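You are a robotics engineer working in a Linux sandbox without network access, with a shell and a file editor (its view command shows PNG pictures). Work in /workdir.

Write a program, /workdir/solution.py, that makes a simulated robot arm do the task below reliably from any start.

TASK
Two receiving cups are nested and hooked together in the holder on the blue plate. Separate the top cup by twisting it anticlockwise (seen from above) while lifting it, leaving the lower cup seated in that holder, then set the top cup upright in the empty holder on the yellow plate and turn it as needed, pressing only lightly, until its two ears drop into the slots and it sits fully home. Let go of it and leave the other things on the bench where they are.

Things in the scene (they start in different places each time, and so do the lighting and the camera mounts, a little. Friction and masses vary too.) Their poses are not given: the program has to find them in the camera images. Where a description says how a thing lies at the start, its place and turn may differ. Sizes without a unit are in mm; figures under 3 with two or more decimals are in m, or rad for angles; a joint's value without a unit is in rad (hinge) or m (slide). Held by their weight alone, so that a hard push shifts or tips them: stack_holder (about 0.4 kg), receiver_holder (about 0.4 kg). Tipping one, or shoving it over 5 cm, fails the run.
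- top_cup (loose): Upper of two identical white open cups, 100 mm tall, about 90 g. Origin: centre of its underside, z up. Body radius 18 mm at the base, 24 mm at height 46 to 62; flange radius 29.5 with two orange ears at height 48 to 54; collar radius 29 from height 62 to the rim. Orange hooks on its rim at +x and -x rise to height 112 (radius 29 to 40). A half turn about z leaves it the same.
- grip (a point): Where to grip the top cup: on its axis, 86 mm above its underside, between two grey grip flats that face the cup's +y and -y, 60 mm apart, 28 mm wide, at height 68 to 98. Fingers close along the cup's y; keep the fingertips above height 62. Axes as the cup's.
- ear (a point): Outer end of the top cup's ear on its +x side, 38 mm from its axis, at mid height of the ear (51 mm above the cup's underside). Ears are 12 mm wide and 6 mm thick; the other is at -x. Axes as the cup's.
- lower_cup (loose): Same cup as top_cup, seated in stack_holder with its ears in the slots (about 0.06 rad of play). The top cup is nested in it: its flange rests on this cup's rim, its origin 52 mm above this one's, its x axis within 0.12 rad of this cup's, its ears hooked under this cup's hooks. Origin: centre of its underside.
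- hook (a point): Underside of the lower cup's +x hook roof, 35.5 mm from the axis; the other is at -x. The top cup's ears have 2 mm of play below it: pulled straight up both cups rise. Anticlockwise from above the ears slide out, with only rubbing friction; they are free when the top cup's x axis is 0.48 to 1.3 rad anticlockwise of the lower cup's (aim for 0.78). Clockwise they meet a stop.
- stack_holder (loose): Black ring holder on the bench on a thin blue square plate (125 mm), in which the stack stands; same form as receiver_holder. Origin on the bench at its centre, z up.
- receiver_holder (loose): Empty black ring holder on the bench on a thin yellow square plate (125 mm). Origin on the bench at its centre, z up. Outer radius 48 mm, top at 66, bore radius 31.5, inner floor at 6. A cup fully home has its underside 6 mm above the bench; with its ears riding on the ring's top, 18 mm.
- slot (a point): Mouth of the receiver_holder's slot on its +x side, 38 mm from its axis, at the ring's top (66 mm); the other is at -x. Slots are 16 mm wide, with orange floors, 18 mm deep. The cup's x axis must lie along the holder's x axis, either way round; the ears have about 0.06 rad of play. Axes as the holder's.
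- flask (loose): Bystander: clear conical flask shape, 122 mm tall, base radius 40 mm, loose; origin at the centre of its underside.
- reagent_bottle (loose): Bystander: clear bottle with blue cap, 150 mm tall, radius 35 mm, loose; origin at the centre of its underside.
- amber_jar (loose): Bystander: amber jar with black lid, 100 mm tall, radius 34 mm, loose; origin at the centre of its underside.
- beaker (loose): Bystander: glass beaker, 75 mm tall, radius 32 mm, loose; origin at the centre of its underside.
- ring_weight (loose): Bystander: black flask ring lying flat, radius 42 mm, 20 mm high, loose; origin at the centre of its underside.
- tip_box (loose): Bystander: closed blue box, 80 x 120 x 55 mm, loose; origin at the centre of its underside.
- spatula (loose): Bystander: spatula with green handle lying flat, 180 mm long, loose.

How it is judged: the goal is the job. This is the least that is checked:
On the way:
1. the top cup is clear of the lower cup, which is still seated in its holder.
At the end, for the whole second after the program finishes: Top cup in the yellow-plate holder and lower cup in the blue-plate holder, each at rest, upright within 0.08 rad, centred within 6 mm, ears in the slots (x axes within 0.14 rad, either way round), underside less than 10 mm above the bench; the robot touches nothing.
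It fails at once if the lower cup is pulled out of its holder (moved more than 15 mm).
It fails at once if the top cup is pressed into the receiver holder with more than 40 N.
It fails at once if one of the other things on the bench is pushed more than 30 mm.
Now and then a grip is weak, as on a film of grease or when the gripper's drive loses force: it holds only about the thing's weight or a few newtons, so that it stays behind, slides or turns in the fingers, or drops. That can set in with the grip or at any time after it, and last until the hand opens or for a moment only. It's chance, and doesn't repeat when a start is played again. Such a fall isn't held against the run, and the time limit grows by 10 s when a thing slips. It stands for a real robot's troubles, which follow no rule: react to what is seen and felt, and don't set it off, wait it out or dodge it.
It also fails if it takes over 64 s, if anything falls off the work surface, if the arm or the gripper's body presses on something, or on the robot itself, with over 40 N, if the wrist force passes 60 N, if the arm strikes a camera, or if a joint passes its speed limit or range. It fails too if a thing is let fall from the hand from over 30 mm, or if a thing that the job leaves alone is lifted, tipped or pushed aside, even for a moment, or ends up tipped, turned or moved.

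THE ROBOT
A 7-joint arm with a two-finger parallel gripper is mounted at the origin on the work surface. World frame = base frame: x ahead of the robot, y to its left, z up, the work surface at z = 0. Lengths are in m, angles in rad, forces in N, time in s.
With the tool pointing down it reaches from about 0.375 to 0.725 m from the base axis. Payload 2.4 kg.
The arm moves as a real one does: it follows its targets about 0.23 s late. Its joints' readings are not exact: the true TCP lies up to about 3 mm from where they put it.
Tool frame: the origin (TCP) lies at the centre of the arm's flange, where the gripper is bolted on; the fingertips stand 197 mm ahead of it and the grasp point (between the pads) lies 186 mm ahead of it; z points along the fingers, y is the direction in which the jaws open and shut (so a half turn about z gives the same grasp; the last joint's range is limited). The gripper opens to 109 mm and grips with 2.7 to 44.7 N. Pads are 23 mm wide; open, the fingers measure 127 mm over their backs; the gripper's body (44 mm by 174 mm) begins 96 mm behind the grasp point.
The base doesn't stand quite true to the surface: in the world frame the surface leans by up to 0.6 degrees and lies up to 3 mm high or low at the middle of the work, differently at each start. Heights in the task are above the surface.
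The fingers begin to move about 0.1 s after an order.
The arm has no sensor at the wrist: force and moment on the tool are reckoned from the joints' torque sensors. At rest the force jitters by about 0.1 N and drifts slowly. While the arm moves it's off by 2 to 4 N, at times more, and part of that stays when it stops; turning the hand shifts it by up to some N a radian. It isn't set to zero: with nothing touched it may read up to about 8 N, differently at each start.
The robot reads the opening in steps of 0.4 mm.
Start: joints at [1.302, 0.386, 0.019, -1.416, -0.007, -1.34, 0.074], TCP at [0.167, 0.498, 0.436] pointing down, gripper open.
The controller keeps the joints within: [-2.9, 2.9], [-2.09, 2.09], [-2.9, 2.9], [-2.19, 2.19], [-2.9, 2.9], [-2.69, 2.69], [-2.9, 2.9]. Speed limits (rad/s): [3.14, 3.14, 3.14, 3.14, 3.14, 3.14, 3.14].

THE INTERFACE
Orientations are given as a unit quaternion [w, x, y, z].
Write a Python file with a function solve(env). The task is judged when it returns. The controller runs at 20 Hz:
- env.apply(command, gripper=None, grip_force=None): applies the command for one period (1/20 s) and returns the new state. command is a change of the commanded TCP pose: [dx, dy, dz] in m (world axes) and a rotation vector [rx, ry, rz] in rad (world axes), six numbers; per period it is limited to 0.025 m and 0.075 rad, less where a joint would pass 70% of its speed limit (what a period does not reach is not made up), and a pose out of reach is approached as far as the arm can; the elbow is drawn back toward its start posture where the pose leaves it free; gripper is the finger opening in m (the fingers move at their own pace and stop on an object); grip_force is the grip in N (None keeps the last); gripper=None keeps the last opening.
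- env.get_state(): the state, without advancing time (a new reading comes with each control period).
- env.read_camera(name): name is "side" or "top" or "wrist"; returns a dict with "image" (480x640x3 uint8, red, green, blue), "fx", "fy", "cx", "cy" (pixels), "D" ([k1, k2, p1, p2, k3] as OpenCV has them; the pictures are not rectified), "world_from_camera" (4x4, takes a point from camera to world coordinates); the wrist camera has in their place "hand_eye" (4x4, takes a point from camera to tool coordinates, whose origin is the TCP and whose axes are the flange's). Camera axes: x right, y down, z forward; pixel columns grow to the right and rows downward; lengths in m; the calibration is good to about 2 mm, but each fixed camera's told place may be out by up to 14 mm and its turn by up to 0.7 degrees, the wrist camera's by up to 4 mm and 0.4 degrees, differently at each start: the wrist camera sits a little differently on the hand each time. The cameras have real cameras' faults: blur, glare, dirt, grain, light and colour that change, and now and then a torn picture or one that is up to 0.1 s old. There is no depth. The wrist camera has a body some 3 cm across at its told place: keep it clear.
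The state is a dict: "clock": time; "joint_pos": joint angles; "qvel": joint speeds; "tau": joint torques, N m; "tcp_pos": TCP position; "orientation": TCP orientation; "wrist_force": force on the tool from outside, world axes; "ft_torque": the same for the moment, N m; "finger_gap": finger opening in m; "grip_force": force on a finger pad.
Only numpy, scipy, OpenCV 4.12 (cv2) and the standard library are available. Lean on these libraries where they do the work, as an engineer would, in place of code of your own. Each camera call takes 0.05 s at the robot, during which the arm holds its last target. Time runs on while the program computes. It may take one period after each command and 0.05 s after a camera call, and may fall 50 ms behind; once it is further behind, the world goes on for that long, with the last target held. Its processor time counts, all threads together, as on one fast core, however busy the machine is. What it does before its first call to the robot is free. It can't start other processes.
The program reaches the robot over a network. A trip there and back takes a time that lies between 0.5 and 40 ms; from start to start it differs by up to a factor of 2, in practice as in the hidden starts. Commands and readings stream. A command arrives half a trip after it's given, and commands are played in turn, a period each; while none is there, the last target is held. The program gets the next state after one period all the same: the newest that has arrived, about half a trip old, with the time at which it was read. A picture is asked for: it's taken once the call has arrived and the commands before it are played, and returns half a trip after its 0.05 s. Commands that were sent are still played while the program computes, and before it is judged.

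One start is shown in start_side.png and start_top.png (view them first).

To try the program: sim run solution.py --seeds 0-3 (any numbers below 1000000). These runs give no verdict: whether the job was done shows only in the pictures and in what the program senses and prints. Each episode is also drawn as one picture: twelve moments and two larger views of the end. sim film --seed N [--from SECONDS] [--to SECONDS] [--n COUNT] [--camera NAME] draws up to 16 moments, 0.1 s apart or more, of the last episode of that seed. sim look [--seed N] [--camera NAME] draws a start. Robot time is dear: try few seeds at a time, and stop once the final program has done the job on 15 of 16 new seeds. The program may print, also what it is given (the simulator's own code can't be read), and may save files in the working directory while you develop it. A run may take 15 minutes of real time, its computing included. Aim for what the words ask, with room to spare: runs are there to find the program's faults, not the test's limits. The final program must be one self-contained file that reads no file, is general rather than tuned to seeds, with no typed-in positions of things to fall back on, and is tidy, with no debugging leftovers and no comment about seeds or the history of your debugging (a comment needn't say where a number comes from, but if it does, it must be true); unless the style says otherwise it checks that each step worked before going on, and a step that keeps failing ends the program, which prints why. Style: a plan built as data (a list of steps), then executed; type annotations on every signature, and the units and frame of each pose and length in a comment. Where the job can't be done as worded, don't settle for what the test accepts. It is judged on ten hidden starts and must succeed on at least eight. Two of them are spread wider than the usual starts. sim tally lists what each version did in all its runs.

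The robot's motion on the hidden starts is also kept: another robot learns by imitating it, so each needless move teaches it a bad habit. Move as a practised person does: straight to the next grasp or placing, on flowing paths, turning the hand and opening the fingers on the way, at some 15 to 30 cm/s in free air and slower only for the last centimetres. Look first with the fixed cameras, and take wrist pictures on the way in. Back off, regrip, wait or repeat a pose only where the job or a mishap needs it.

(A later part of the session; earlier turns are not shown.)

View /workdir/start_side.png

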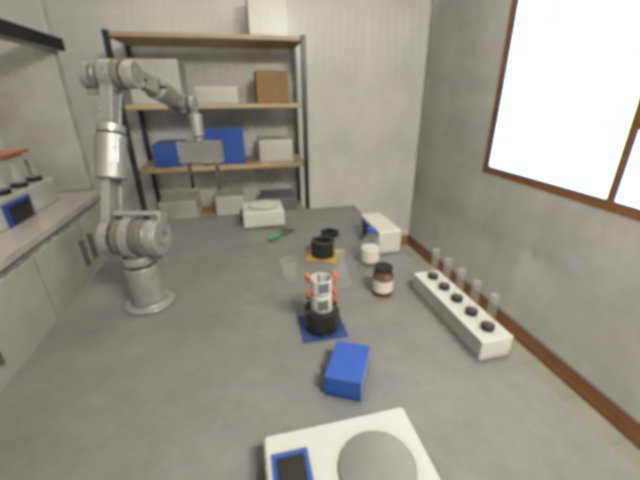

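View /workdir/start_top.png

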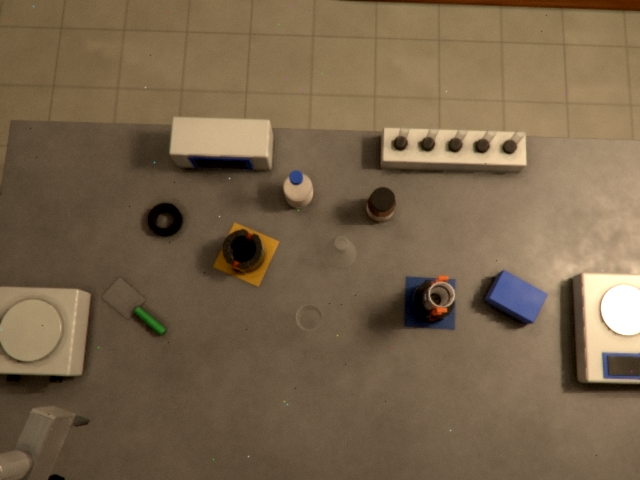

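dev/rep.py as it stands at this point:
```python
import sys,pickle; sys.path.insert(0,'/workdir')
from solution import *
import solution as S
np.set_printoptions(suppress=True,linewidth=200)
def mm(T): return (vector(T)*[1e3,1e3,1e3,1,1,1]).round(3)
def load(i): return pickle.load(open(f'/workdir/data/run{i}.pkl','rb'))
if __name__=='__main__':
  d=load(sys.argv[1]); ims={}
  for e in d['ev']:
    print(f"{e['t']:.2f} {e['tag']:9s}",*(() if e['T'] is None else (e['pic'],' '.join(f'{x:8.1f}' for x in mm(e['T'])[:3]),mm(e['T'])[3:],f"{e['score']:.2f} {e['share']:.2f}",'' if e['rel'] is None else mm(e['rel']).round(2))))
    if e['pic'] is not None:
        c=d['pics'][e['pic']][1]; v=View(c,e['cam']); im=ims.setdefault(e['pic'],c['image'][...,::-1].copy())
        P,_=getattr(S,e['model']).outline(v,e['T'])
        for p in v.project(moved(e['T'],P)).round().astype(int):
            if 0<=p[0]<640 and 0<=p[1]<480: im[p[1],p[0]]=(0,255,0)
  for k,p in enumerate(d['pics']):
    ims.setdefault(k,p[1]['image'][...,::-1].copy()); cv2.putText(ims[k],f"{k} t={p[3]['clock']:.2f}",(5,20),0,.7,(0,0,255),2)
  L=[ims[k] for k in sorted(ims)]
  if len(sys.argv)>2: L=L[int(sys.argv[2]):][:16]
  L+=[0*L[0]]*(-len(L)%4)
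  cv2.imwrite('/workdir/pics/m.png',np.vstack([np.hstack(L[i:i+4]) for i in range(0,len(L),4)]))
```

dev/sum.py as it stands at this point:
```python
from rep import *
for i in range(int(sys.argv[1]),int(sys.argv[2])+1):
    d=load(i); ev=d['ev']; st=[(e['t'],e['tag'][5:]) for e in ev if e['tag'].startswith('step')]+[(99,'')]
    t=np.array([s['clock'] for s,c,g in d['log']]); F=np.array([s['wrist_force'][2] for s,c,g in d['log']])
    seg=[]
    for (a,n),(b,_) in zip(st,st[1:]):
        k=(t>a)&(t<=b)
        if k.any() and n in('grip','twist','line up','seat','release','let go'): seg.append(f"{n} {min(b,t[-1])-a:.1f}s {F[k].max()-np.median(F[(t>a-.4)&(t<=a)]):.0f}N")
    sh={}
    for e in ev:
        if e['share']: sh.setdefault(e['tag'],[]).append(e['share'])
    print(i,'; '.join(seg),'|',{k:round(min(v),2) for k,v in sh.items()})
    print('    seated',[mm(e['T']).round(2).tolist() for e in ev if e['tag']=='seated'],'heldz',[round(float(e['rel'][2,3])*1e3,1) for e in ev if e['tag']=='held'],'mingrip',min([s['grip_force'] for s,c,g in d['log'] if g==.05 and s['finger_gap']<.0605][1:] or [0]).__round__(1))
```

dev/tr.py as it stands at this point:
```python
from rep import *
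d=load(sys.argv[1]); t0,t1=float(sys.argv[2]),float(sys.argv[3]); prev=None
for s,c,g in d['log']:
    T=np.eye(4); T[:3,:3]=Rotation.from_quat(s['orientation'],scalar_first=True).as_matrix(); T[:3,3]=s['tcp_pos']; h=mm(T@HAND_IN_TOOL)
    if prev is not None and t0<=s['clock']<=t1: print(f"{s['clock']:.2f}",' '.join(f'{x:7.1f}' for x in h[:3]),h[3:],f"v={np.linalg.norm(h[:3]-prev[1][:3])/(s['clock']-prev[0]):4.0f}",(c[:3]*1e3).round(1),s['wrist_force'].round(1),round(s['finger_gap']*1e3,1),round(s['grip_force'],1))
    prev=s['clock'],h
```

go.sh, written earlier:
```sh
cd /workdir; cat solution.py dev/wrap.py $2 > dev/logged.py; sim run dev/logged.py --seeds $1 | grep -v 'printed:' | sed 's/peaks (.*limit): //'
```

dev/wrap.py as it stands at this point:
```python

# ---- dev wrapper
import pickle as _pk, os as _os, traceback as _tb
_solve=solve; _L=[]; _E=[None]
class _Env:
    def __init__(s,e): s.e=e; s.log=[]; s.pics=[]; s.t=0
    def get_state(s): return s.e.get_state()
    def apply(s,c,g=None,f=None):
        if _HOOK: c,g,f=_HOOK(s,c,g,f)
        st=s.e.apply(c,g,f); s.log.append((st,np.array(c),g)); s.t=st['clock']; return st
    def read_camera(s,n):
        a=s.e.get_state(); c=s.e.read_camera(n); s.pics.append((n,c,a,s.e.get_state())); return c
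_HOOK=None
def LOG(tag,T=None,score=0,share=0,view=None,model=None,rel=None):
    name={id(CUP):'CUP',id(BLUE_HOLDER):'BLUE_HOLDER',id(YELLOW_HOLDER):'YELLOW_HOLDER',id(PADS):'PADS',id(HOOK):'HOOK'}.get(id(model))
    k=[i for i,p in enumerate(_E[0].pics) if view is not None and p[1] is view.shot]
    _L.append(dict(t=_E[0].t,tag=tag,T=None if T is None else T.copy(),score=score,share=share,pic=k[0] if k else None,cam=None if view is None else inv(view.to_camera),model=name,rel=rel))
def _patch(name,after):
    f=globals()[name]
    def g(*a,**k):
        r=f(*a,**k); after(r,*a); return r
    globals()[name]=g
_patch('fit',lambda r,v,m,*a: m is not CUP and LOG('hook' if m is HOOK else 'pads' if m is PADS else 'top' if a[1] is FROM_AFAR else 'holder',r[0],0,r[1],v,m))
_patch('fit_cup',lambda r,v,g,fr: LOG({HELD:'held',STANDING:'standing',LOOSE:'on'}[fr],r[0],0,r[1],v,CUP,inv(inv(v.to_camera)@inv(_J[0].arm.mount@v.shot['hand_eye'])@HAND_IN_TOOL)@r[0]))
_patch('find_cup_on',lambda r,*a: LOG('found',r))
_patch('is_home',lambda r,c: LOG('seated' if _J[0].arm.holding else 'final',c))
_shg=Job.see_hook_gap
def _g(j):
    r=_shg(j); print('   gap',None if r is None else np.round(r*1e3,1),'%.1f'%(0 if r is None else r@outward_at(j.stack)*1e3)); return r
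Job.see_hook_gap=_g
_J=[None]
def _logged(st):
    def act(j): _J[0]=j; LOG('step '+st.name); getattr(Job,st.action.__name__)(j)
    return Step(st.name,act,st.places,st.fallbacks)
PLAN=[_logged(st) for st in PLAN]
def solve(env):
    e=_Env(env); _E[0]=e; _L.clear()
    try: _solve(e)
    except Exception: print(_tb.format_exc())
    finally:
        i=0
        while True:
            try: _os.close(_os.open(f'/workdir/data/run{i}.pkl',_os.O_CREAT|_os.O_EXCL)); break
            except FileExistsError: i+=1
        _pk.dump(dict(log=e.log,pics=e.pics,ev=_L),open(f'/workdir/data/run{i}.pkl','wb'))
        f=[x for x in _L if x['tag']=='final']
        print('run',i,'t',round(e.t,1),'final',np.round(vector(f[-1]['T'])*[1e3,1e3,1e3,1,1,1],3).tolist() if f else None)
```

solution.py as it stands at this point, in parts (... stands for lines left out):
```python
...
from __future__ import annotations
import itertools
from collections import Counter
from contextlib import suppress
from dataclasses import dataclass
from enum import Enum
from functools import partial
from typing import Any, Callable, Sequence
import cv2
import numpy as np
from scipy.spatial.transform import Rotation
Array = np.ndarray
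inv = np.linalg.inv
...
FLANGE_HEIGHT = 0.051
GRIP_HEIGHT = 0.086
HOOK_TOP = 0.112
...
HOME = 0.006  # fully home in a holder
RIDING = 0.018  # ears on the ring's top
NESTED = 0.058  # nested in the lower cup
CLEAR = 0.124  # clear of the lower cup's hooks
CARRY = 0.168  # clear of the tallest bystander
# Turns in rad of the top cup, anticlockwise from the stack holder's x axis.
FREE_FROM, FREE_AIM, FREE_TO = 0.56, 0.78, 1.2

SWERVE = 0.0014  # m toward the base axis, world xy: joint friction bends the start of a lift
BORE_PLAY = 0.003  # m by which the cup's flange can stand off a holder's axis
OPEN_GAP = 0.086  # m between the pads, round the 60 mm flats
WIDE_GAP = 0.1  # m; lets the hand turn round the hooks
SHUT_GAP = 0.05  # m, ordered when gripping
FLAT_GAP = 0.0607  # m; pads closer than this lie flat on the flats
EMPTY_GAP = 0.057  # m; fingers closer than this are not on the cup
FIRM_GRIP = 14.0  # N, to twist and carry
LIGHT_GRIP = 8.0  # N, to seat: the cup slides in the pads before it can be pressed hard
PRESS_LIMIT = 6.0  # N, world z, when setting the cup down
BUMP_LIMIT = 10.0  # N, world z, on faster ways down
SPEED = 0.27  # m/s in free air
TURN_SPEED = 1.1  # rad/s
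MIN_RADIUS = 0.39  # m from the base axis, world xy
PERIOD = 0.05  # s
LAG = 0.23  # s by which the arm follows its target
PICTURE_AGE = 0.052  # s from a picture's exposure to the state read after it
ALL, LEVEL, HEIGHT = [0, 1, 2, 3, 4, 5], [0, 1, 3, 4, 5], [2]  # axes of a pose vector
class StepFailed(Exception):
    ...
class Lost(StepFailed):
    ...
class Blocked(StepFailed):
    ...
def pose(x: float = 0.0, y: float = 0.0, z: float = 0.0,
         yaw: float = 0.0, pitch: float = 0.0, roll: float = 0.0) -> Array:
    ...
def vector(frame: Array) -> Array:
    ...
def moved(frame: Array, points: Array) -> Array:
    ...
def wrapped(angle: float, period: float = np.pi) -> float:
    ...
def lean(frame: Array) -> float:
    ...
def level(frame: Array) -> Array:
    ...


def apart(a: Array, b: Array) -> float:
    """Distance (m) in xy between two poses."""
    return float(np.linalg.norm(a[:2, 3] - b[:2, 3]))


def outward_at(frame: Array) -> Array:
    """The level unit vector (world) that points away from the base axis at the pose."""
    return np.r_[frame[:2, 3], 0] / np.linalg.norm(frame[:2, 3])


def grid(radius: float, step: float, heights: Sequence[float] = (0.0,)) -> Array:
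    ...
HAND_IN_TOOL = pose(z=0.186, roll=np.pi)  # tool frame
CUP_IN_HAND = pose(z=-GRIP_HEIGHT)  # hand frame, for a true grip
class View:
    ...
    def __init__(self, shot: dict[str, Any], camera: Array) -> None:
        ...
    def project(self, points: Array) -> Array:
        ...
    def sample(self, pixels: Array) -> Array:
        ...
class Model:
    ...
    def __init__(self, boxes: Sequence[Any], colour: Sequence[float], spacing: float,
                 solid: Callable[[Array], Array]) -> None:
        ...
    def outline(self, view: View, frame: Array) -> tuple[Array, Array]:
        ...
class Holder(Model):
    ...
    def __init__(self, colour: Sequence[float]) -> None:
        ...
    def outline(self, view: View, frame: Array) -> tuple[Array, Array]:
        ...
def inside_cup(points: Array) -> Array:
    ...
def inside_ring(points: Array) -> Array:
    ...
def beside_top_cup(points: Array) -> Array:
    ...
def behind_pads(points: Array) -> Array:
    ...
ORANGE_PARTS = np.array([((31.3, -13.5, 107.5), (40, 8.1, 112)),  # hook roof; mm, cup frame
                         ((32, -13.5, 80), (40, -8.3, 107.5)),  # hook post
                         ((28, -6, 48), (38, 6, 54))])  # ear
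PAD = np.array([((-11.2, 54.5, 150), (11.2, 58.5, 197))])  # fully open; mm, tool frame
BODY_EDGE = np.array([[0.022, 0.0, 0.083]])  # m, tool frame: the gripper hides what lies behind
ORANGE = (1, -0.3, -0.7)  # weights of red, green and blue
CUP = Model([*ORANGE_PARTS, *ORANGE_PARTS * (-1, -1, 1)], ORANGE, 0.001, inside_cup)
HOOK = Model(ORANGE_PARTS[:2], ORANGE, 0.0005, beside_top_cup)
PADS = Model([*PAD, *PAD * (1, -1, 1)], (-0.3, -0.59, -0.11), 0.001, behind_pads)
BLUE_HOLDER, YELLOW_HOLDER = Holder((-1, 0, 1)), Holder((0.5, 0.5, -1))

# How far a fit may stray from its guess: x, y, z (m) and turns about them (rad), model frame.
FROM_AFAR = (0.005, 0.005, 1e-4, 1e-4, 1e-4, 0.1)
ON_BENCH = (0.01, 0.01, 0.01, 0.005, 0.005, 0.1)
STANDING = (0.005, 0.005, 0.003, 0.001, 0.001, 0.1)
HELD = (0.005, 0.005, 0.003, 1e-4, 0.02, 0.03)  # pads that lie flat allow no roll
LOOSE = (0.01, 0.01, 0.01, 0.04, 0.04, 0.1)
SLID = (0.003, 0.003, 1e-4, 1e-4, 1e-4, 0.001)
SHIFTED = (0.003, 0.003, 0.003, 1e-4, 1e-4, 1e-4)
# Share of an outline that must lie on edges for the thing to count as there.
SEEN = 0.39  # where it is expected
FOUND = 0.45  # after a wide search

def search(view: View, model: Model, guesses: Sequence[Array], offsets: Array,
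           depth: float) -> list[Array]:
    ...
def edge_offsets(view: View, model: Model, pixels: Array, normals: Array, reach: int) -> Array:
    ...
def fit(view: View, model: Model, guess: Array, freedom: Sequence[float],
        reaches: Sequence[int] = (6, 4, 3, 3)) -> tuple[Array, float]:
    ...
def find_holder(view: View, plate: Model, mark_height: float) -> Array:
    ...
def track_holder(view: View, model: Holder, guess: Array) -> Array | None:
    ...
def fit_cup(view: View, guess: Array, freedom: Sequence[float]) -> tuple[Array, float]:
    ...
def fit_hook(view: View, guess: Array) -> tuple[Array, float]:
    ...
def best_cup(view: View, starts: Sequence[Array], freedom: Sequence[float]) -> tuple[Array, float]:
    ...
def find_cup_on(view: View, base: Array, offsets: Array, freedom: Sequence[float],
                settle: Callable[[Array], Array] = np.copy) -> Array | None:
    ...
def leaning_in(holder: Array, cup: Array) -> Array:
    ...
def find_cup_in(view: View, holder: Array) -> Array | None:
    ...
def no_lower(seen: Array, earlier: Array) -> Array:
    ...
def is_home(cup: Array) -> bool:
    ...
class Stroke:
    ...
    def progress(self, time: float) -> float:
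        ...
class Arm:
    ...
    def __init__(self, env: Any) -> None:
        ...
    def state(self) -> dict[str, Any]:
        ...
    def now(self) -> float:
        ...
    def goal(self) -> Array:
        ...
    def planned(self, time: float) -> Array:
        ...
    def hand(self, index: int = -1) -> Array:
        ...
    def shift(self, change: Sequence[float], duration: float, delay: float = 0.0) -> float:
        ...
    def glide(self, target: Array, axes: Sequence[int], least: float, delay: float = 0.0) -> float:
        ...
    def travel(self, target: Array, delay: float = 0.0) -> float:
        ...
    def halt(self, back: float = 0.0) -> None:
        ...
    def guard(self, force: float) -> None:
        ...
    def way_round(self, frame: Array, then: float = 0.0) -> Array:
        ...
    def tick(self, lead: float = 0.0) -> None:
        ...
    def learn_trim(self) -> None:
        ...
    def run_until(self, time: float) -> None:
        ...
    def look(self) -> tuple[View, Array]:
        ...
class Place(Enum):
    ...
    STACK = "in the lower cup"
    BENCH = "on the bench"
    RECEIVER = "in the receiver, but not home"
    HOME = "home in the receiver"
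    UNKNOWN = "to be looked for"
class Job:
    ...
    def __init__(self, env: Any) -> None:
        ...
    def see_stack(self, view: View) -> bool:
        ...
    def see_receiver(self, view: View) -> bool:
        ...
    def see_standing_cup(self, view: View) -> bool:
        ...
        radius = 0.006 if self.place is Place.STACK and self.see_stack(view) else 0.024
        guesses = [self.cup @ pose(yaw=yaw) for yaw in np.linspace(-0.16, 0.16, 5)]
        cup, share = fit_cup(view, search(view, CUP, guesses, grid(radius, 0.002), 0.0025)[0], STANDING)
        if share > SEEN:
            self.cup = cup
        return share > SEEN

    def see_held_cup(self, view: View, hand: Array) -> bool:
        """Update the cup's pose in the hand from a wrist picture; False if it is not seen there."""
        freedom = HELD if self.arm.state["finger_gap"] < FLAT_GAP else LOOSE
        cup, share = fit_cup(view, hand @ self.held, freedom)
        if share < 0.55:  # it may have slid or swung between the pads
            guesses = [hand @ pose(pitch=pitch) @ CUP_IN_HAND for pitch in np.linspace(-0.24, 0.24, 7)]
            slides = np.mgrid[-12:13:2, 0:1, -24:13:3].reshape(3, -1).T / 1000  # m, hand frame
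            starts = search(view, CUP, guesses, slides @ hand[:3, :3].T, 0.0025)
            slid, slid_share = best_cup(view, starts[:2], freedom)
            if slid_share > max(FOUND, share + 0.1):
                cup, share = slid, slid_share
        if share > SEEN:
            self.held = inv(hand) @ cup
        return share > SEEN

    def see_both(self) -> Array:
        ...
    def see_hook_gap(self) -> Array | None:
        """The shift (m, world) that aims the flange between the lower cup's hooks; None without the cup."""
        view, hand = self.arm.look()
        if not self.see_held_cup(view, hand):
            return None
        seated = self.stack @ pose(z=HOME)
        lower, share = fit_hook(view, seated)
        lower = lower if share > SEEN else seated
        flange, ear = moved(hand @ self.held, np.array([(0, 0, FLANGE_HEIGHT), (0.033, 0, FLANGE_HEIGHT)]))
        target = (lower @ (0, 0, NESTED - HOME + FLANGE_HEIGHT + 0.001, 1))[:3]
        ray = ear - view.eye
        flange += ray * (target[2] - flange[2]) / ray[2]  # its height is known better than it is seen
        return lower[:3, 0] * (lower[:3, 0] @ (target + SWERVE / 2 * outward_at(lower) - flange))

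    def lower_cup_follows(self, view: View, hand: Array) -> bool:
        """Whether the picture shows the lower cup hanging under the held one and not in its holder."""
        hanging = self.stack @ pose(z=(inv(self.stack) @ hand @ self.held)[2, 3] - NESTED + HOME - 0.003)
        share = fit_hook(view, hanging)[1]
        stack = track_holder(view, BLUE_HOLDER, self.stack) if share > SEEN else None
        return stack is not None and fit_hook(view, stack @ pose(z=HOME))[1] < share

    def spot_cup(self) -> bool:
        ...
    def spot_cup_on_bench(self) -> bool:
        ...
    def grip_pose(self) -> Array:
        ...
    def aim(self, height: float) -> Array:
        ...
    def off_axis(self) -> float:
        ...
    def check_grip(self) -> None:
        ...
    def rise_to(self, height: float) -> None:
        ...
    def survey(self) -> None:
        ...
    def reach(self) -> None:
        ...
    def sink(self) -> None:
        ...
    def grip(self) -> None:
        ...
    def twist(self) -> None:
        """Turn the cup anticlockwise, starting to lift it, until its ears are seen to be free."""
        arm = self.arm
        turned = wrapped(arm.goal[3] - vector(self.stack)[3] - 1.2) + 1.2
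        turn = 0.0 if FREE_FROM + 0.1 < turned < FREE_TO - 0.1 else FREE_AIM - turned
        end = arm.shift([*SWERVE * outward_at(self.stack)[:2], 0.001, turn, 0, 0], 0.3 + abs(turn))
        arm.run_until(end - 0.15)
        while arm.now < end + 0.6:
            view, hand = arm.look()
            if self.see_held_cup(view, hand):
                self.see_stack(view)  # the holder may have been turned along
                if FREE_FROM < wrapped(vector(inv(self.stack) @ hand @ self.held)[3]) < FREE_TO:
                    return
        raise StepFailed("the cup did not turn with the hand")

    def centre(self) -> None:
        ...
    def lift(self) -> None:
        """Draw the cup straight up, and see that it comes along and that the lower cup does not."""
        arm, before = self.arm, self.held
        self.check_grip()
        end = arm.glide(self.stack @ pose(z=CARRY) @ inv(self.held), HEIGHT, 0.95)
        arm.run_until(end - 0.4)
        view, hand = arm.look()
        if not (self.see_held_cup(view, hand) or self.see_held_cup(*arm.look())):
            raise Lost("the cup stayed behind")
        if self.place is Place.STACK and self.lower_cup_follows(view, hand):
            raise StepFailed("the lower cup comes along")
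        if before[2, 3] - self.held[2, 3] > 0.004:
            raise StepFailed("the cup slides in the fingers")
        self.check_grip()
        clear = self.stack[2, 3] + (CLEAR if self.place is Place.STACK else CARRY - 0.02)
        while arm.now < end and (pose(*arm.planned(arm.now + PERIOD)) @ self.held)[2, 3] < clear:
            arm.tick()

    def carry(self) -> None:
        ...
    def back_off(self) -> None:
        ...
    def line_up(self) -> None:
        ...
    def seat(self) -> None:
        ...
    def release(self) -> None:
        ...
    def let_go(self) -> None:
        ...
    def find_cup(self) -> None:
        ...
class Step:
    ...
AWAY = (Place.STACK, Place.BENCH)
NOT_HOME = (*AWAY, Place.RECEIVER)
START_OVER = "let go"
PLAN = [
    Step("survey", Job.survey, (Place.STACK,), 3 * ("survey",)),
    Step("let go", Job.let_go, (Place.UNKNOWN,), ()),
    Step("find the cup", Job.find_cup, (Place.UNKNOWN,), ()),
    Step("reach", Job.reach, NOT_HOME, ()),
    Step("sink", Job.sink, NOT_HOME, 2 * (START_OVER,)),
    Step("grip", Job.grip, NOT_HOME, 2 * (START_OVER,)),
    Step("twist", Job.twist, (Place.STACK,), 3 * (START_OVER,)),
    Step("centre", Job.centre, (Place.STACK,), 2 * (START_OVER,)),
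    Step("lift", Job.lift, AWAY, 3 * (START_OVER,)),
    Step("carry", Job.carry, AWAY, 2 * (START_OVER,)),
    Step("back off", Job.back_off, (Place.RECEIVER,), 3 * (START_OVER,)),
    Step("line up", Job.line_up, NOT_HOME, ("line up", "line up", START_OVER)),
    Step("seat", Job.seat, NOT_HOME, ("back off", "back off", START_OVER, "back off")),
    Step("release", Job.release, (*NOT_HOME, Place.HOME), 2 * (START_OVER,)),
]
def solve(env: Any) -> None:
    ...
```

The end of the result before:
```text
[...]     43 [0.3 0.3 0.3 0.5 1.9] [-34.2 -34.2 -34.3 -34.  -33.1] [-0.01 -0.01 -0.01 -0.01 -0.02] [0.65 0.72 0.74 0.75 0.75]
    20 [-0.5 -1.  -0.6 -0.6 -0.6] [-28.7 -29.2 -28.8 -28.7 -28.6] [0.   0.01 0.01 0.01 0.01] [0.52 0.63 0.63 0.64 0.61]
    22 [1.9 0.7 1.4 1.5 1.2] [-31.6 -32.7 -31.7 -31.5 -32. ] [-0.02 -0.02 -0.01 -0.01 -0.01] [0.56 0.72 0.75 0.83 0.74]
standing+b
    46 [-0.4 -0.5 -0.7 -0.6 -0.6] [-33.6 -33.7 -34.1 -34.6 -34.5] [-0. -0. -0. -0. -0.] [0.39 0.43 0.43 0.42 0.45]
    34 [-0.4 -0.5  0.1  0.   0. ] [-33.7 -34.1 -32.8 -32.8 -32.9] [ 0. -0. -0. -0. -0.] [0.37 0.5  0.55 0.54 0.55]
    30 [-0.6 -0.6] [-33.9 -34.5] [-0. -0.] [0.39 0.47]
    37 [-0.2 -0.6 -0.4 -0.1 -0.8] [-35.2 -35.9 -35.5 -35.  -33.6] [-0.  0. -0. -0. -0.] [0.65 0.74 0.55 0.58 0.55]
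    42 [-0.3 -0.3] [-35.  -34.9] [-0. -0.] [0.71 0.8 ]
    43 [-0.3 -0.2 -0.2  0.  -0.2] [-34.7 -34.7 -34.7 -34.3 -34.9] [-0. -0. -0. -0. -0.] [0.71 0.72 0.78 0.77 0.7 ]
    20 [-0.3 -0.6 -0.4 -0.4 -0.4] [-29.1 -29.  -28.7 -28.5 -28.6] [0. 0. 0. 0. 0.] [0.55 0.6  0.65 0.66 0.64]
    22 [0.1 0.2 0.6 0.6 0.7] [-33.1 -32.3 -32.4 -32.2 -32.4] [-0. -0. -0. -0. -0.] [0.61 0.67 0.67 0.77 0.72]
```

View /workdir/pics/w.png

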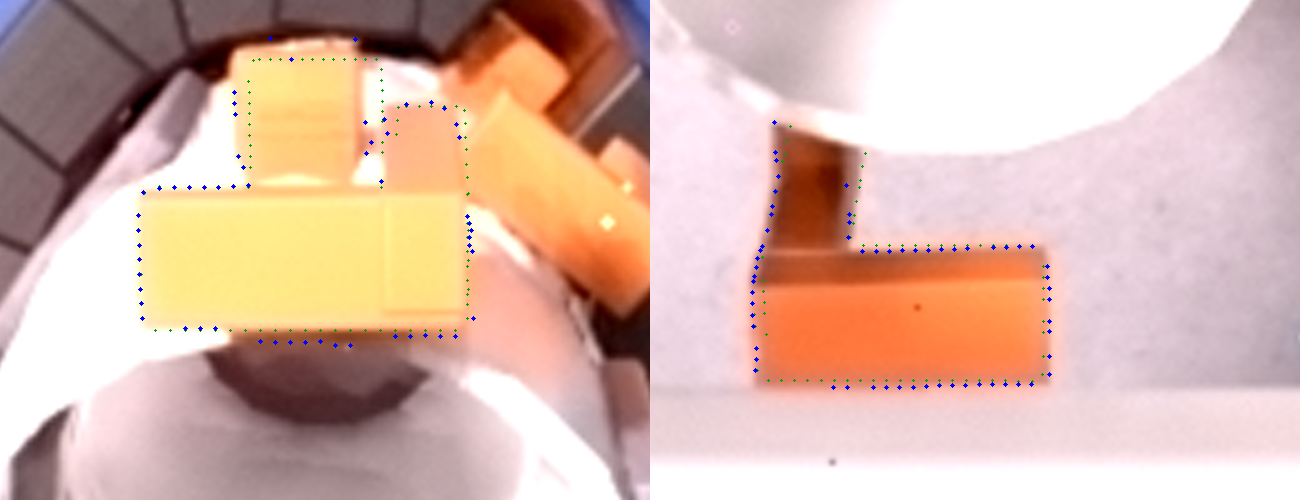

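```bash
cd /workdir && cat > dev/roll.py <<'E'
from rep import *
FREE=(.005,.005,.003,.01,.02,.03); A=[]
for i in [*range(18,25),33,34,38,40,44]:
    d=load(i); ev=d['ev']; pads=[e for e in ev if e['tag']=='pads'][0]['T']; held=pose(z=-.001)@CUP_IN_HAND; rolls=[]; ring=[]; hr=[]
    for e in [e for e in ev if e['tag']=='holder' and 'YELLOW' in e['model']][:3]:
        c=d['pics'][e['pic']][1]; tool=e['cam']@inv(inv(pads)@c['hand_eye']); Hd=tool@HAND_IN_TOOL
        v=View(c,e['cam']); v.last_row=min(475,v.project(moved(tool,BODY_EDGE))[0,1]-4)
        T,s=fit_cup(v,Hd@held,FREE); held=inv(Hd)@T; rolls.append(vector(held)[5])
        ring.append([Hd[2,3],*(e['T']@(0,0,.066,1))[:2]]); y=Hd[:2,1]; hr.append(-(inv(Hd)@e['T'])[1,2])
    ring=np.array(ring); slope=((ring[0,1:]-ring[2,1:])@y)/(ring[0,0]-ring[2,0])
    A.append((np.mean(rolls[:2]),slope,np.mean(hr))); print(i,np.round(rolls,3),'parallax %.3f'%slope,'holder roll in hand %.3f'%np.mean(hr),'pads',mm(pads)[:3].round(1),'cx %.1f'%c['cx'])
A=np.array(A); print(A.mean(0),A.std(0),np.corrcoef(A.T)[0])
E
python3 dev/roll.py
```

```text
18 [0.012 0.013 0.015] parallax 0.006 holder roll in hand 0.005 pads [ 1.  -0.6  2.4] cx 319.5
19 [0.016 0.017 0.016] parallax 0.006 holder roll in hand 0.013 pads [2.8 0.2 1.5] cx 319.5
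20 [0.019 0.023 0.024] parallax 0.005 holder roll in hand 0.012 pads [-1.9 -3.4  1.1] cx 319.5
21 [0.004 0.005 0.009] parallax 0.002 holder roll in hand 0.002 pads [-3.   0.6  0.9] cx 319.5
22 [0.006 0.007 0.001] parallax 0.009 holder roll in hand 0.004 pads [ 1.6 -1.3 -3.1] cx 319.5
23 [0.007 0.005 0.016] parallax 0.006 holder roll in hand 0.007 pads [ 0.4  1.3 -2.5] cx 319.5
24 [-0.001 -0.002 -0.004] parallax 0.008 holder roll in hand 0.001 pads [-1.2  0.1 -1.6] cx 319.5
33 [0.006 0.002 0.004] parallax 0.006 holder roll in hand 0.005 pads [-2.6 -1.8 -1.6] cx 319.5
34 [0.028 0.029 0.027] parallax 0.013 holder roll in hand 0.018 pads [ 3.6 -3.8  0.4] cx 319.5
38 [0.009 0.006 0.002] parallax 0.002 holder roll in hand -0.000 pads [ 2.3 -2.5  0.9] cx 319.5
40 [0.007 0.008 0.011] parallax 0.004 holder roll in hand 0.005 pads [-1.9 -0.4 -2.8] cx 319.5
44 [0.016 0.017 0.012] parallax 0.004 holder roll in hand 0.008 pads [ 0.8  1.5 -1.4] cx 319.5
[0.01072728 0.00590147 0.00651984] [0.00793758 0.00293787 0.0051965 ] [1.         0.40198297 0.89121992]
```

```bash
cd /workdir && python3 - <<'E'
s=open('solution.py').read()
def rep(a,b,n=1):
    global s
    assert s.count(a)==n,(a,s.count(a)); s=s.replace(a,b)
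rep("HELD = (0.005, 0.005, 0.003, 1e-4, 0.02, 0.03)  # pads that lie flat allow no roll\n","HELD = (0.005, 0.005, 0.003, 0.01, 0.02, 0.03)\nHELD_UPRIGHT = (0.005, 0.005, 0.003, 0.01, 0.001, 0.03)  # not yet free to swing between the pads\n")
rep("FLAT_GAP = 0.0607  # m; pads closer than this lie flat on the flats\n","")
rep("def see_held_cup(self, view: View, hand: Array) -> bool:","def see_held_cup(self, view: View, hand: Array, freedom: Sequence[float] = HELD) -> bool:")
rep('''        freedom = HELD if self.arm.state["finger_gap"] < FLAT_GAP else LOOSE
''','')
rep('''        if not self.see_held_cup(view, hand):
            return None''','''        if not self.see_held_cup(view, hand, HELD_UPRIGHT):
            return None''')
a=s.index("        flange, ear = moved("); b=s.index("    def lower_cup_follows")
s=s[:a]+'''        target = lower[:3, 3] + SWERVE / 2 * outward_at(lower)
        flange = (hand @ self.held @ (0, 0, FLANGE_HEIGHT, 1))[:3]
        return lower[:3, 0] * (lower[:3, 0] @ (target - flange))

'''+s[b:]
rep('''            if self.see_held_cup(view, hand):
                self.see_stack''','''            if self.see_held_cup(view, hand, HELD_UPRIGHT):
                self.see_stack''')
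rep('''        if not (self.see_held_cup(view, hand) or self''','''        if not (self.see_held_cup(view, hand, HELD_UPRIGHT) or self''')
open('solution.py','w').write(s)
w=open('dev/wrap.py').read().replace("{HELD:'held',","{HELD:'held',HELD_UPRIGHT:'held',"); open('dev/wrap.py','w').write(w)
E
cat > dev/rel.py <<'E'
from rep import *
R=[]
for r,pics in [(r,None) for r in [*range(18,25),29,30,33,34,36,37,40,42]]+[(43,(6,7,8)),(44,(5,)),(45,(10,11)),(46,(5,6,7,14,15))]:
    d=load(r); ev=d['ev']; pads=[e for e in ev if e['tag']=='pads'][0]['T']; held=pose(z=-.001)@CUP_IN_HAND; out=[]
    first=pics is None; pics=pics or sorted({e['pic'] for e in ev if e['tag']=='held'})[:1]
    H=[e for e in ev if e['tag']=='holder' and e['pic']<=pics[0]][-1]['T']
    for k in pics:
        e=[e for e in ev if e['pic']==k][0]; c=d['pics'][k][1]; tool=e['cam']@inv(inv(pads)@c['hand_eye']); Hd=tool@HAND_IN_TOOL
        v=View(c,e['cam']); v.last_row=min(475,v.project(moved(tool,BODY_EDGE))[0,1]-4)
        T,s=fit_cup(v,Hd@held,HELD_UPRIGHT); held=inv(Hd)@T; L,sh=fit_hook(v,H@pose(z=HOME)); f=(inv(L)@T@(0,0,.051,1))[:3]*1e3
        out.append(f"| sh {s:.2f} {sh:.2f} lower {L[:3,0]@(L[:3,3]-H[:3,3])*1e3:4.1f} REL {f[0]:4.1f} z {f[2]-103:4.1f}")
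        if first: R.append(f[0])
    print(r,*out,'r.x %.2f'%(outward_at(L)@L[:3,0]))
print(np.mean(R),np.std(R))
E
python3 dev/rel.py
```

```text
18 | sh 0.56 0.66 lower  0.1 REL  0.2 z  5.2 r.x 0.59
19 | sh 0.72 0.91 lower -1.0 REL -0.4 z  2.0 r.x 1.00
20 | sh 0.57 0.69 lower  0.1 REL  1.4 z  7.0 r.x 0.69
21 | sh 0.76 0.81 lower -0.5 REL -0.7 z  2.0 r.x 0.34
22 | sh 0.62 0.80 lower  0.4 REL -2.6 z  2.9 r.x 0.99
23 | sh 0.65 0.88 lower -0.9 REL -1.1 z  1.9 r.x 1.00
24 | sh 0.74 0.79 lower -0.4 REL -1.0 z  2.9 r.x 0.56
29 | sh 0.78 0.80 lower -0.3 REL -0.6 z  2.0 r.x 0.90
30 | sh 0.47 0.43 lower  0.4 REL -2.4 z  1.5 r.x 0.98
33 | sh 0.74 0.56 lower  0.3 REL -1.8 z -0.8 r.x 0.97
34 | sh 0.47 0.47 lower -0.4 REL -1.6 z  1.8 r.x 0.98
36 | sh 0.59 0.75 lower  0.4 REL -3.4 z -0.5 r.x 1.00
37 | sh 0.76 0.76 lower -0.5 REL -1.3 z  1.6 r.x 0.51
40 | sh 0.80 0.86 lower -0.3 REL -0.0 z  4.0 r.x 0.71
42 | sh 0.78 0.81 lower  1.1 REL -2.0 z  0.4 r.x 0.44
43 | sh 0.84 0.90 lower -1.1 REL -2.2 z  0.6 | sh 0.83 0.81 lower -1.2 REL -2.2 z  1.6 | sh 0.82 0.82 lower -0.4 REL -0.1 z  3.2 r.x 0.44
44 | sh 0.76 0.75 lower -1.3 REL -2.4 z  0.4 r.x 0.44
45 | sh 0.73 0.81 lower  0.6 REL -0.2 z  3.1 | sh 0.78 0.64 lower  0.9 REL -0.3 z  3.4 r.x 0.44
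46 | sh 0.48 0.64 lower  0.0 REL -0.9 z  1.9 | sh 0.56 0.66 lower  0.2 REL -0.8 z  2.1 | sh 0.56 0.62 lower -0.1 REL -2.0 z  2.1 | sh 0.55 0.70 lower  0.1 REL -1.8 z -0.0 | sh 0.59 0.70 lower  0.0 REL -0.8 z  0.3 r.x 0.98
-1.1472167979501895 1.1724957764556345
```

```bash
cd /workdir && python3 - <<'E'
s=open('dev/rel.py').read()
s=s.replace('''        out.append(f"| sh {s:.2f} {sh:.2f} lower {L[:3,0]@(L[:3,3]-H[:3,3])*1e3:4.1f} REL {f[0]:4.1f} z {f[2]-103:4.1f}")
        if first: R.append(f[0])''','''        def pin(T,p):
            fl,q=moved(T,np.array([(0,0,.051),p])); ray=q-v.eye; fl=fl+ray*((L@(0,0,.104,1))[2]-fl[2])/ray[2]; return (inv(L)@(*fl,1))[0]*1e3
        T2,s2=fit_cup(v,Hd@pose(z=-.001)@CUP_IN_HAND,HELD); a=pin(T,(0,0,.112)); b=pin(T2,(.033,0,.051))
        out.append(f"| upright {a:4.1f} free {b:4.1f} p {vector(inv(Hd)@T2)[4]:5.2f}")
        if first: R.append((a,b))''').replace("np.mean(R),np.std(R)","np.mean(R,0),np.std(R,0)")
open('dev/rel.py','w').write(s)
E
python3 dev/rel.py
```

```text
18 | upright -1.9 free -0.8 p -0.01 r.x 0.59
19 | upright -0.8 free -0.5 p -0.00 r.x 1.00
20 | upright -1.8 free -0.2 p  0.01 r.x 0.69
21 | upright -1.1 free -0.7 p -0.00 r.x 0.34
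22 | upright -3.6 free -1.9 p -0.02 r.x 0.99
23 | upright -1.5 free -0.8 p -0.01 r.x 1.00
24 | upright -2.0 free -1.6 p  0.00 r.x 0.56
29 | upright -1.1 free -0.4 p -0.01 r.x 0.90
30 | upright -2.6 free -0.8 p -0.03 r.x 0.98
33 | upright -0.9 free -1.3 p -0.00 r.x 0.97
34 | upright -1.9 free -1.8 p  0.00 r.x 0.98
36 | upright -2.7 free -1.4 p -0.03 r.x 1.00
37 | upright -1.5 free -0.8 p -0.01 r.x 0.51
40 | upright -1.6 free -0.4 p -0.01 r.x 0.71
42 | upright -1.7 free -1.4 p -0.01 r.x 0.44
43 | upright -2.1 free -1.9 p -0.01 | upright -2.4 free -1.9 p -0.01 | upright -1.1 free -0.2 p -0.01 r.x 0.44
44 | upright -2.1 free -1.8 p -0.01 r.x 0.44
45 | upright -1.2 free -0.2 p -0.01 | upright -1.3 free -0.4 p -0.01 r.x 0.44
46 | upright -1.4 free -0.8 p -0.01 | upright -1.3 free -0.6 p -0.01 | upright -2.5 free -2.0 p -0.00 | upright -1.3 free -0.5 p -0.02 | upright -0.5 free -1.2 p  0.01 r.x 0.98
[-1.7752083  -0.98974801] [0.71141594 0.52521257]
```

```bash
cd /workdir && python3 - <<'E'
s=open('solution.py').read()
def rep(a,b,n=1):
    global s
    assert s.count(a)==n,(a,s.count(a)); s=s.replace(a,b)
rep("HELD_UPRIGHT = (0.005, 0.005, 0.003, 0.01, 0.001, 0.03)  # not yet free to swing between the pads\n","")
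rep(", HELD_UPRIGHT)",")",3)
rep("hand: Array, freedom: Sequence[float] = HELD) -> bool:","hand: Array) -> bool:")
rep("fit_cup(view, hand @ self.held, freedom)","fit_cup(view, hand @ self.held, HELD)")
rep("best_cup(view, starts[:2], freedom)","best_cup(view, starts[:2], HELD)")
rep("SWERVE = 0.0014  # m toward the base axis, world xy: joint friction bends the start of a lift\n",
"""EASE = 0.002  # m along the hand's x per rad of twist: keeps the flange from under the far hook
SWERVE = 0.0007  # m toward the base axis, world xy: joint friction bends the start of a lift
""")
a=s.index("        target = lower[:3, 3] + SWERVE"); b=s.index("    def lower_cup_follows")
s=s[:a]+'''        target = (lower @ (0, 0, NESTED - HOME + FLANGE_HEIGHT + 0.001, 1))[:3]
        target[:2] *= 1 + SWERVE / np.linalg.norm(target[:2])
        flange, ear = moved(hand @ self.held, np.array([(0, 0, FLANGE_HEIGHT), (0.033, 0, FLANGE_HEIGHT)]))
        ray = ear - view.eye
        flange += ray * (target[2] - flange[2]) / ray[2]  # its height is known better than it is seen
        return lower[:3, 0] * (lower[:3, 0] @ (target - flange))

'''+s[b:]
a=s.index("def outward_at"); b=s.index("def grid(")
s=s[:a]+s[b:]
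rep("[*SWERVE * outward_at(self.stack)[:2], 0.001,","[*EASE * turn * arm.hand()[:2, 0], 0.001,")
rep("self.held[2, 3] > 0.004:","self.held[2, 3] > 0.006:")
open('solution.py','w').write(s)
w=open('dev/wrap.py').read().replace("HELD_UPRIGHT:'held',","").replace("r@outward_at(j.stack)*1e3","np.linalg.norm(r)*np.sign(r@j.arm.hand()[:3,0])*1e3"); open('dev/wrap.py','w').write(w)
import ast,re
t=ast.parse(s)
for n in ast.walk(t):
    if isinstance(n,ast.FunctionDef):
        if n.returns is None or any(a.annotation is None and a.arg!='self' for a in n.args.args): print('annot',n.name)
        if len(re.findall(r'\b'+n.name+r'\b',s))<2: print('unused',n.name)
for n in t.body:
    if isinstance(n,ast.Assign):
        for x in ast.walk(n.targets[0]):
            if isinstance(x,ast.Name) and len(re.findall(r'\b'+x.id+r'\b',s))<2: print('unused',x.id)
print([ (i+1,len(l)) for i,l in enumerate(s.splitlines()) if len(l)>110])
E
bash dev/go.sh 24,27,112; python3 dev/sum.py 47 49
```

```text
[]
seed 24: ran (14.07 s, 0.13 s of it while the program computed)
  {'wrist_N': 2.61, 'joint_speed': 0.44}
       gap [1.2 0.  0. ] 1.2
       gap [0.2 0.  0. ] 0.2
    The top cup sits home in the receiver.
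    run 47 t 12.8 final [1.033, -0.083, 4.885, 0.006, -0.0, -0.0]
seed 27: ran (17.19 s, 0.12 s of it while the program computed)
  {'wrist_N': 6.32, 'joint_speed': 0.35}
       gap [-0.  0. -0.] -0.0
    'lift' failed: the grip is weak. Going on from 'let go'.
       gap [ 0.6 -0.1  0. ] 0.6
    The top cup sits home in the receiver.
    run 49 t 15.9 final [-1.316, -1.327, 4.438, -0.011, -0.0, 0.0]
seed 112: ran (16.06 s, 0.14 s of it while the program computed)
  {'wrist_N': 4.48, 'joint_speed': 0.34}
       gap [-0.5  0.3 -0. ] -0.6
    'lift' failed: the grip is weak. Going on from 'let go'.
       gap [-0.3  0.2 -0. ] -0.4
    The top cup sits home in the receiver.
    run 48 t 14.8 final [-0.917, -0.086, 4.444, 0.005, -0.0, 0.0]
seed 24 drawn, picture: /workdir/pics/film_80_24.png
seed 27 drawn, picture: /workdir/pics/film_80_27.png
seed 112 drawn, picture: /workdir/pics/film_80_112.png
3 run
47 grip 0.4s 3N; twist 1.1s -1N; line up 1.0s 3N; seat 1.0s 3N; release 1.0s 1N | {'top': 0.86, 'pads': 0.89, 'holder': 0.61, 'standing': 0.51, 'held': 0.41, 'hook': 0.25}
    seated [[-0.04, -0.03, 9.06, -0.0, -0.0, 0.01]] heldz [-85.0, -89.1, -83.8, -84.7, -89.1, -84.7, -83.4, -86.7, -83.2, -84.8, -83.2, -83.2, -82.9] mingrip 7.9
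48 grip 0.4s 6N; twist 1.1s 5N; let go 1.2s 2N; grip 0.5s 1N; twist 0.3s -2N; line up 1.0s 3N; seat 1.0s 1N; release 1.0s 2N | {'top': 0.85, 'pads': 0.95, 'holder': 0.72, 'standing': 0.25, 'held': 0.76, 'hook': 0.41}
    seated [[-0.87, -0.18, 7.6, 0.0, -0.0, 0.0]] heldz [-85.7, -85.6, -86.0, -84.8, -84.8, -85.0, -84.9, -84.7, -85.4] mingrip 6.0
49 grip 0.4s 5N; twist 1.0s 5N; let go 1.2s 1N; grip 0.5s 1N; twist 0.3s 1N; line up 1.1s 3N; seat 1.0s 6N; release 1.0s 7N | {'top': 0.87, 'pads': 0.91, 'holder': 0.77, 'standing': 0.21, 'held': 0.71, 'hook': 0.25}
    seated [[-4.63, -0.83, 4.05, -0.0, 0.02, -0.0]] heldz [-84.0, -84.1, -84.4, -81.7, -81.7, -82.5, -81.1, -81.3, -84.1] mingrip 2.3
```

```bash
cd /workdir && python3 - <<'E'
import sys; sys.path.insert(0,'dev')
from rep import *
for r in (48,49):
    d=load(r); print(r,[(round(e['t'],2),e['tag'][5:]) for e in d['ev'] if e['tag'].startswith('step')]); last=None
    for s,c,g in d['log']:
        k=(round(s['grip_force']),g)
        if k!=last: print('   %.2f'%s['clock'],round(s['grip_force'],1),round(s['finger_gap']*1e3,1),round(g*1e3),end=';')
        last=k
    print()
E
python3 dev/rep.py 49 | cut -c1-150 | tail -22; python3 dev/tr.py 49 13.9 15.2
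```

```text
48 [(0, 'survey'), (0.31, 'reach'), (2.73, 'sink'), (3.71, 'grip'), (4.11, 'twist'), (5.17, 'centre'), (5.34, 'lift'), (5.34, 'let go'), (6.56, 'find the cup'), (6.72, 'reach'), (6.72, 'sink'), (7.71, 'grip'), (8.21, 'twist'), (8.53, 'centre'), (8.69, 'lift'), (9.41, 'carry'), (11.76, 'line up'), (12.78, 'seat'), (13.79, 'release')]
   0.31 0.0 109.0 109;   0.36 0.0 109.0 86;   3.76 0.0 86.1 50;   4.06 14.0 60.1 50;   4.26 8.0 60.1 50;   4.31 6.2 60.1 50;   6.16 6.0 60.1 100;   6.26 0.0 62.5 100;   7.76 0.0 100.1 50;   8.16 14.0 60.1 50;   12.83 8.0 60.1 50;   13.84 8.0 60.1 86;   13.94 0.0 62.5 86;
49 [(0, 'survey'), (0.3, 'reach'), (4.02, 'sink'), (5.0, 'grip'), (5.4, 'twist'), (6.41, 'centre'), (6.58, 'lift'), (6.58, 'let go'), (7.79, 'find the cup'), (7.96, 'reach'), (7.96, 'sink'), (8.93, 'grip'), (9.43, 'twist'), (9.75, 'centre'), (9.92, 'lift'), (10.62, 'carry'), (12.78, 'line up'), (13.9, 'seat'), (14.92, 'release')]
   0.30 0.0 109.0 109;   0.35 0.0 109.0 86;   5.05 0.0 86.1 50;   5.35 13.9 60.1 50;   5.55 7.8 60.1 50;   5.60 2.7 60.1 50;   5.65 2.4 60.1 50;   7.39 2.3 60.1 100;   7.49 0.0 62.5 100;   8.98 0.0 100.1 50;   9.38 14.0 60.1 50;   13.95 8.0 60.1 50;   14.97 8.0 60.1 86;   15.07 0.0 62.5 86;
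9.75 holder    11    671.4   -108.1      1.7 [2.932 0.001 0.002] 0.00 0.89 
9.75 step centre
9.92 held      12    672.8   -108.1     62.3 [ 0.568 -0.027  0.   ] 0.00 0.81 [  5.19   0.53 -81.65  -0.    -0.03   0.  ]
9.92 hook      12    671.5   -108.5      7.7 [-0.21  -0.001 -0.002] 0.00 0.80 
9.92 step lift
10.62 held      13    674.3   -108.4     99.2 [ 0.567 -0.022 -0.002] 0.00 0.77 [  3.98   0.48 -82.46  -0.    -0.02   0.  ]
10.62 hook      13    675.0   -104.1     44.2 [-0.21  -0.001 -0.002] 0.00 0.25 
10.62 step carry
12.78 step line up
12.94 held      14    560.9    295.5    167.8 [-0.398 -0.035  0.008] 0.00 0.81 [  5.81   0.57 -81.11   0.    -0.03   0.01]
12.99 holder    14    559.6    302.3      5.5 [-0.421 -0.005  0.007] 0.00 0.84 
13.75 held      15    558.9    302.5     61.1 [-0.42  -0.02   0.002] 0.00 0.79 [  5.21   0.63 -81.3   -0.    -0.03   0.01]
13.80 holder    15    559.2    302.1     -5.1 [-0.421 -0.004  0.007] 0.00 0.82 
13.90 step seat
14.87 held      16    554.7    303.1      8.8 [-0.42   0.011  0.003] 0.00 0.76 [  0.32   0.8  -84.13  -0.     0.     0.01]
14.92 holder    16    559.3    302.0      4.8 [-0.42  -0.004  0.008] 0.00 0.83 
14.92 seated    None     -4.6     -0.8      4.1 [-0.     0.015 -0.005] 0.00 0.00 
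14.92 step release
15.88 holder    17    559.4    302.0      5.5 [-0.421 -0.004  0.008] 0.00 0.95 
15.88 standing  17    557.6    301.3     10.0 [-0.432 -0.004  0.008] 0.00 0.72 [   3.89    0.74 -135.     -0.01   -0.01    0.01]
15.88 final     None     -1.3     -1.3      4.4 [-0.011 -0.     0.   ] 0.00 0.00 
15.88 final     None     -1.3     -1.3      4.4 [-0.011 -0.     0.   ] 0.00 0.00 
13.90   554.3   303.9   117.5 [-0.42   0.011 -0.004] v=  53 [-0.2 -0.1  0. ] [-5.  -1.7 -0.7] 60.1 14.0
13.95   554.4   303.7   115.7 [-0.42   0.01  -0.004] v=  36 [-0.4 -0.1 -0. ] [-4.4 -0.9 -0.3] 60.1 8.0
14.00   554.5   303.5   114.5 [-0.42   0.01  -0.003] v=  25 [-0.3 -0.1 -0.3] [-3.7 -0.9  0.2] 60.1 8.0
14.05   554.6   303.3   113.7 [-0.42   0.009 -0.003] v=  17 [-0.  -0.  -0.7] [-3.4 -2.2  1.2] 60.1 8.0
14.10   554.6   303.1   113.0 [-0.42   0.008 -0.003] v=  14 [ 0.   0.  -1.2] [-3.7 -1.1  0.8] 60.1 8.0
14.15   554.6   302.9   112.3 [-0.42   0.008 -0.003] v=  14 [ 0.   0.  -1.8] [-4.5 -1.7  0.6] 60.1 8.0
14.20   554.6   302.8   111.6 [-0.419  0.007 -0.003] v=  14 [ 0.   0.  -2.3] [-4.2 -1.9  1.1] 60.1 8.0
14.25   554.6   302.7   110.7 [-0.419  0.006 -0.003] v=  18 [ 0.   0.  -2.6] [-4.3 -1.6  1. ] 60.1 8.0
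14.30   554.6   302.7   109.4 [-0.419  0.006 -0.003] v=  27 [ 0.   0.  -2.8] [-4.  -1.2 -0.6] 60.1 8.0
14.35   554.6   302.6   107.7 [-0.419  0.006 -0.003] v=  35 [ 0.   0.  -2.6] [-3.2 -1.5  1.5] 60.1 8.0
14.40   554.6   302.6   105.6 [-0.419  0.006 -0.003] v=  41 [ 0.   0.  -2.3] [-2.1 -2.2  0.9] 60.1 8.0
14.45   554.5   302.5   103.3 [-0.419  0.006 -0.004] v=  46 [ 0.   0.  -1.8] [-3.2 -2.2  0.4] 60.1 8.0
14.50   554.6   302.6   101.0 [-0.419  0.006 -0.004] v=  46 [ 0.   0.  -1.2] [-4.8 -1.7  0.5] 60.1 8.0
14.55   554.6   302.6    98.8 [-0.419  0.006 -0.003] v=  44 [ 0.   0.  -0.7] [-3.5 -1.4 -0.2] 60.1 8.0
14.60   554.6   302.6    96.8 [-0.419  0.006 -0.004] v=  40 [ 0.   0.  -0.3] [-3.2 -0.9  0. ] 60.1 8.0
14.65   554.6   302.6    95.2 [-0.419  0.006 -0.004] v=  33 [ 0.  0. -0.] [-3.6 -0.3  0.5] 60.1 8.0
14.70   554.6   302.6    93.9 [-0.419  0.006 -0.004] v=  25 [0. 0. 0.] [-3.6 -0.2  0.6] 60.1 8.0
14.75   554.6   302.6    93.0 [-0.418  0.006 -0.003] v=  18 [0. 0. 0.] [-4.   0.6  0.9] 60.1 8.0
14.87   554.7   302.5    92.5 [-0.417  0.005 -0.003] v=   5 [0. 0. 0.] [-4.7 -0.1  4.5] 60.1 8.0
14.92   554.7   302.5    92.4 [-0.417  0.005 -0.003] v=   1 [0. 0. 0.] [-4.8  0.   6.1] 60.1 8.0
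14.97   554.7   302.5    92.4 [-0.417  0.005 -0.004] v=   0 [0. 0. 0.] [-4.7 -0.1  6.9] 60.1 8.0
15.02   554.7   302.5    92.4 [-0.417  0.005 -0.004] v=   0 [0. 0. 0.] [-4.9 -0.1  8. ] 60.1 8.0
15.07   554.8   302.6    91.5 [-0.417  0.005 -0.003] v=  18 [0.  0.  0.2] [-4.8 -0.9  1.1] 62.5 0.0
15.12   554.2   302.3    91.0 [-0.418  0.006 -0.004] v=  17 [0. 0. 1.] [-5.3 -1.8  0.8] 67.9 0.0
15.17   554.2   302.3    90.9 [-0.418  0.006 -0.004] v=   3 [0.  0.  2.6] [-5.7 -1.4  1.4] 74.9 0.0
```

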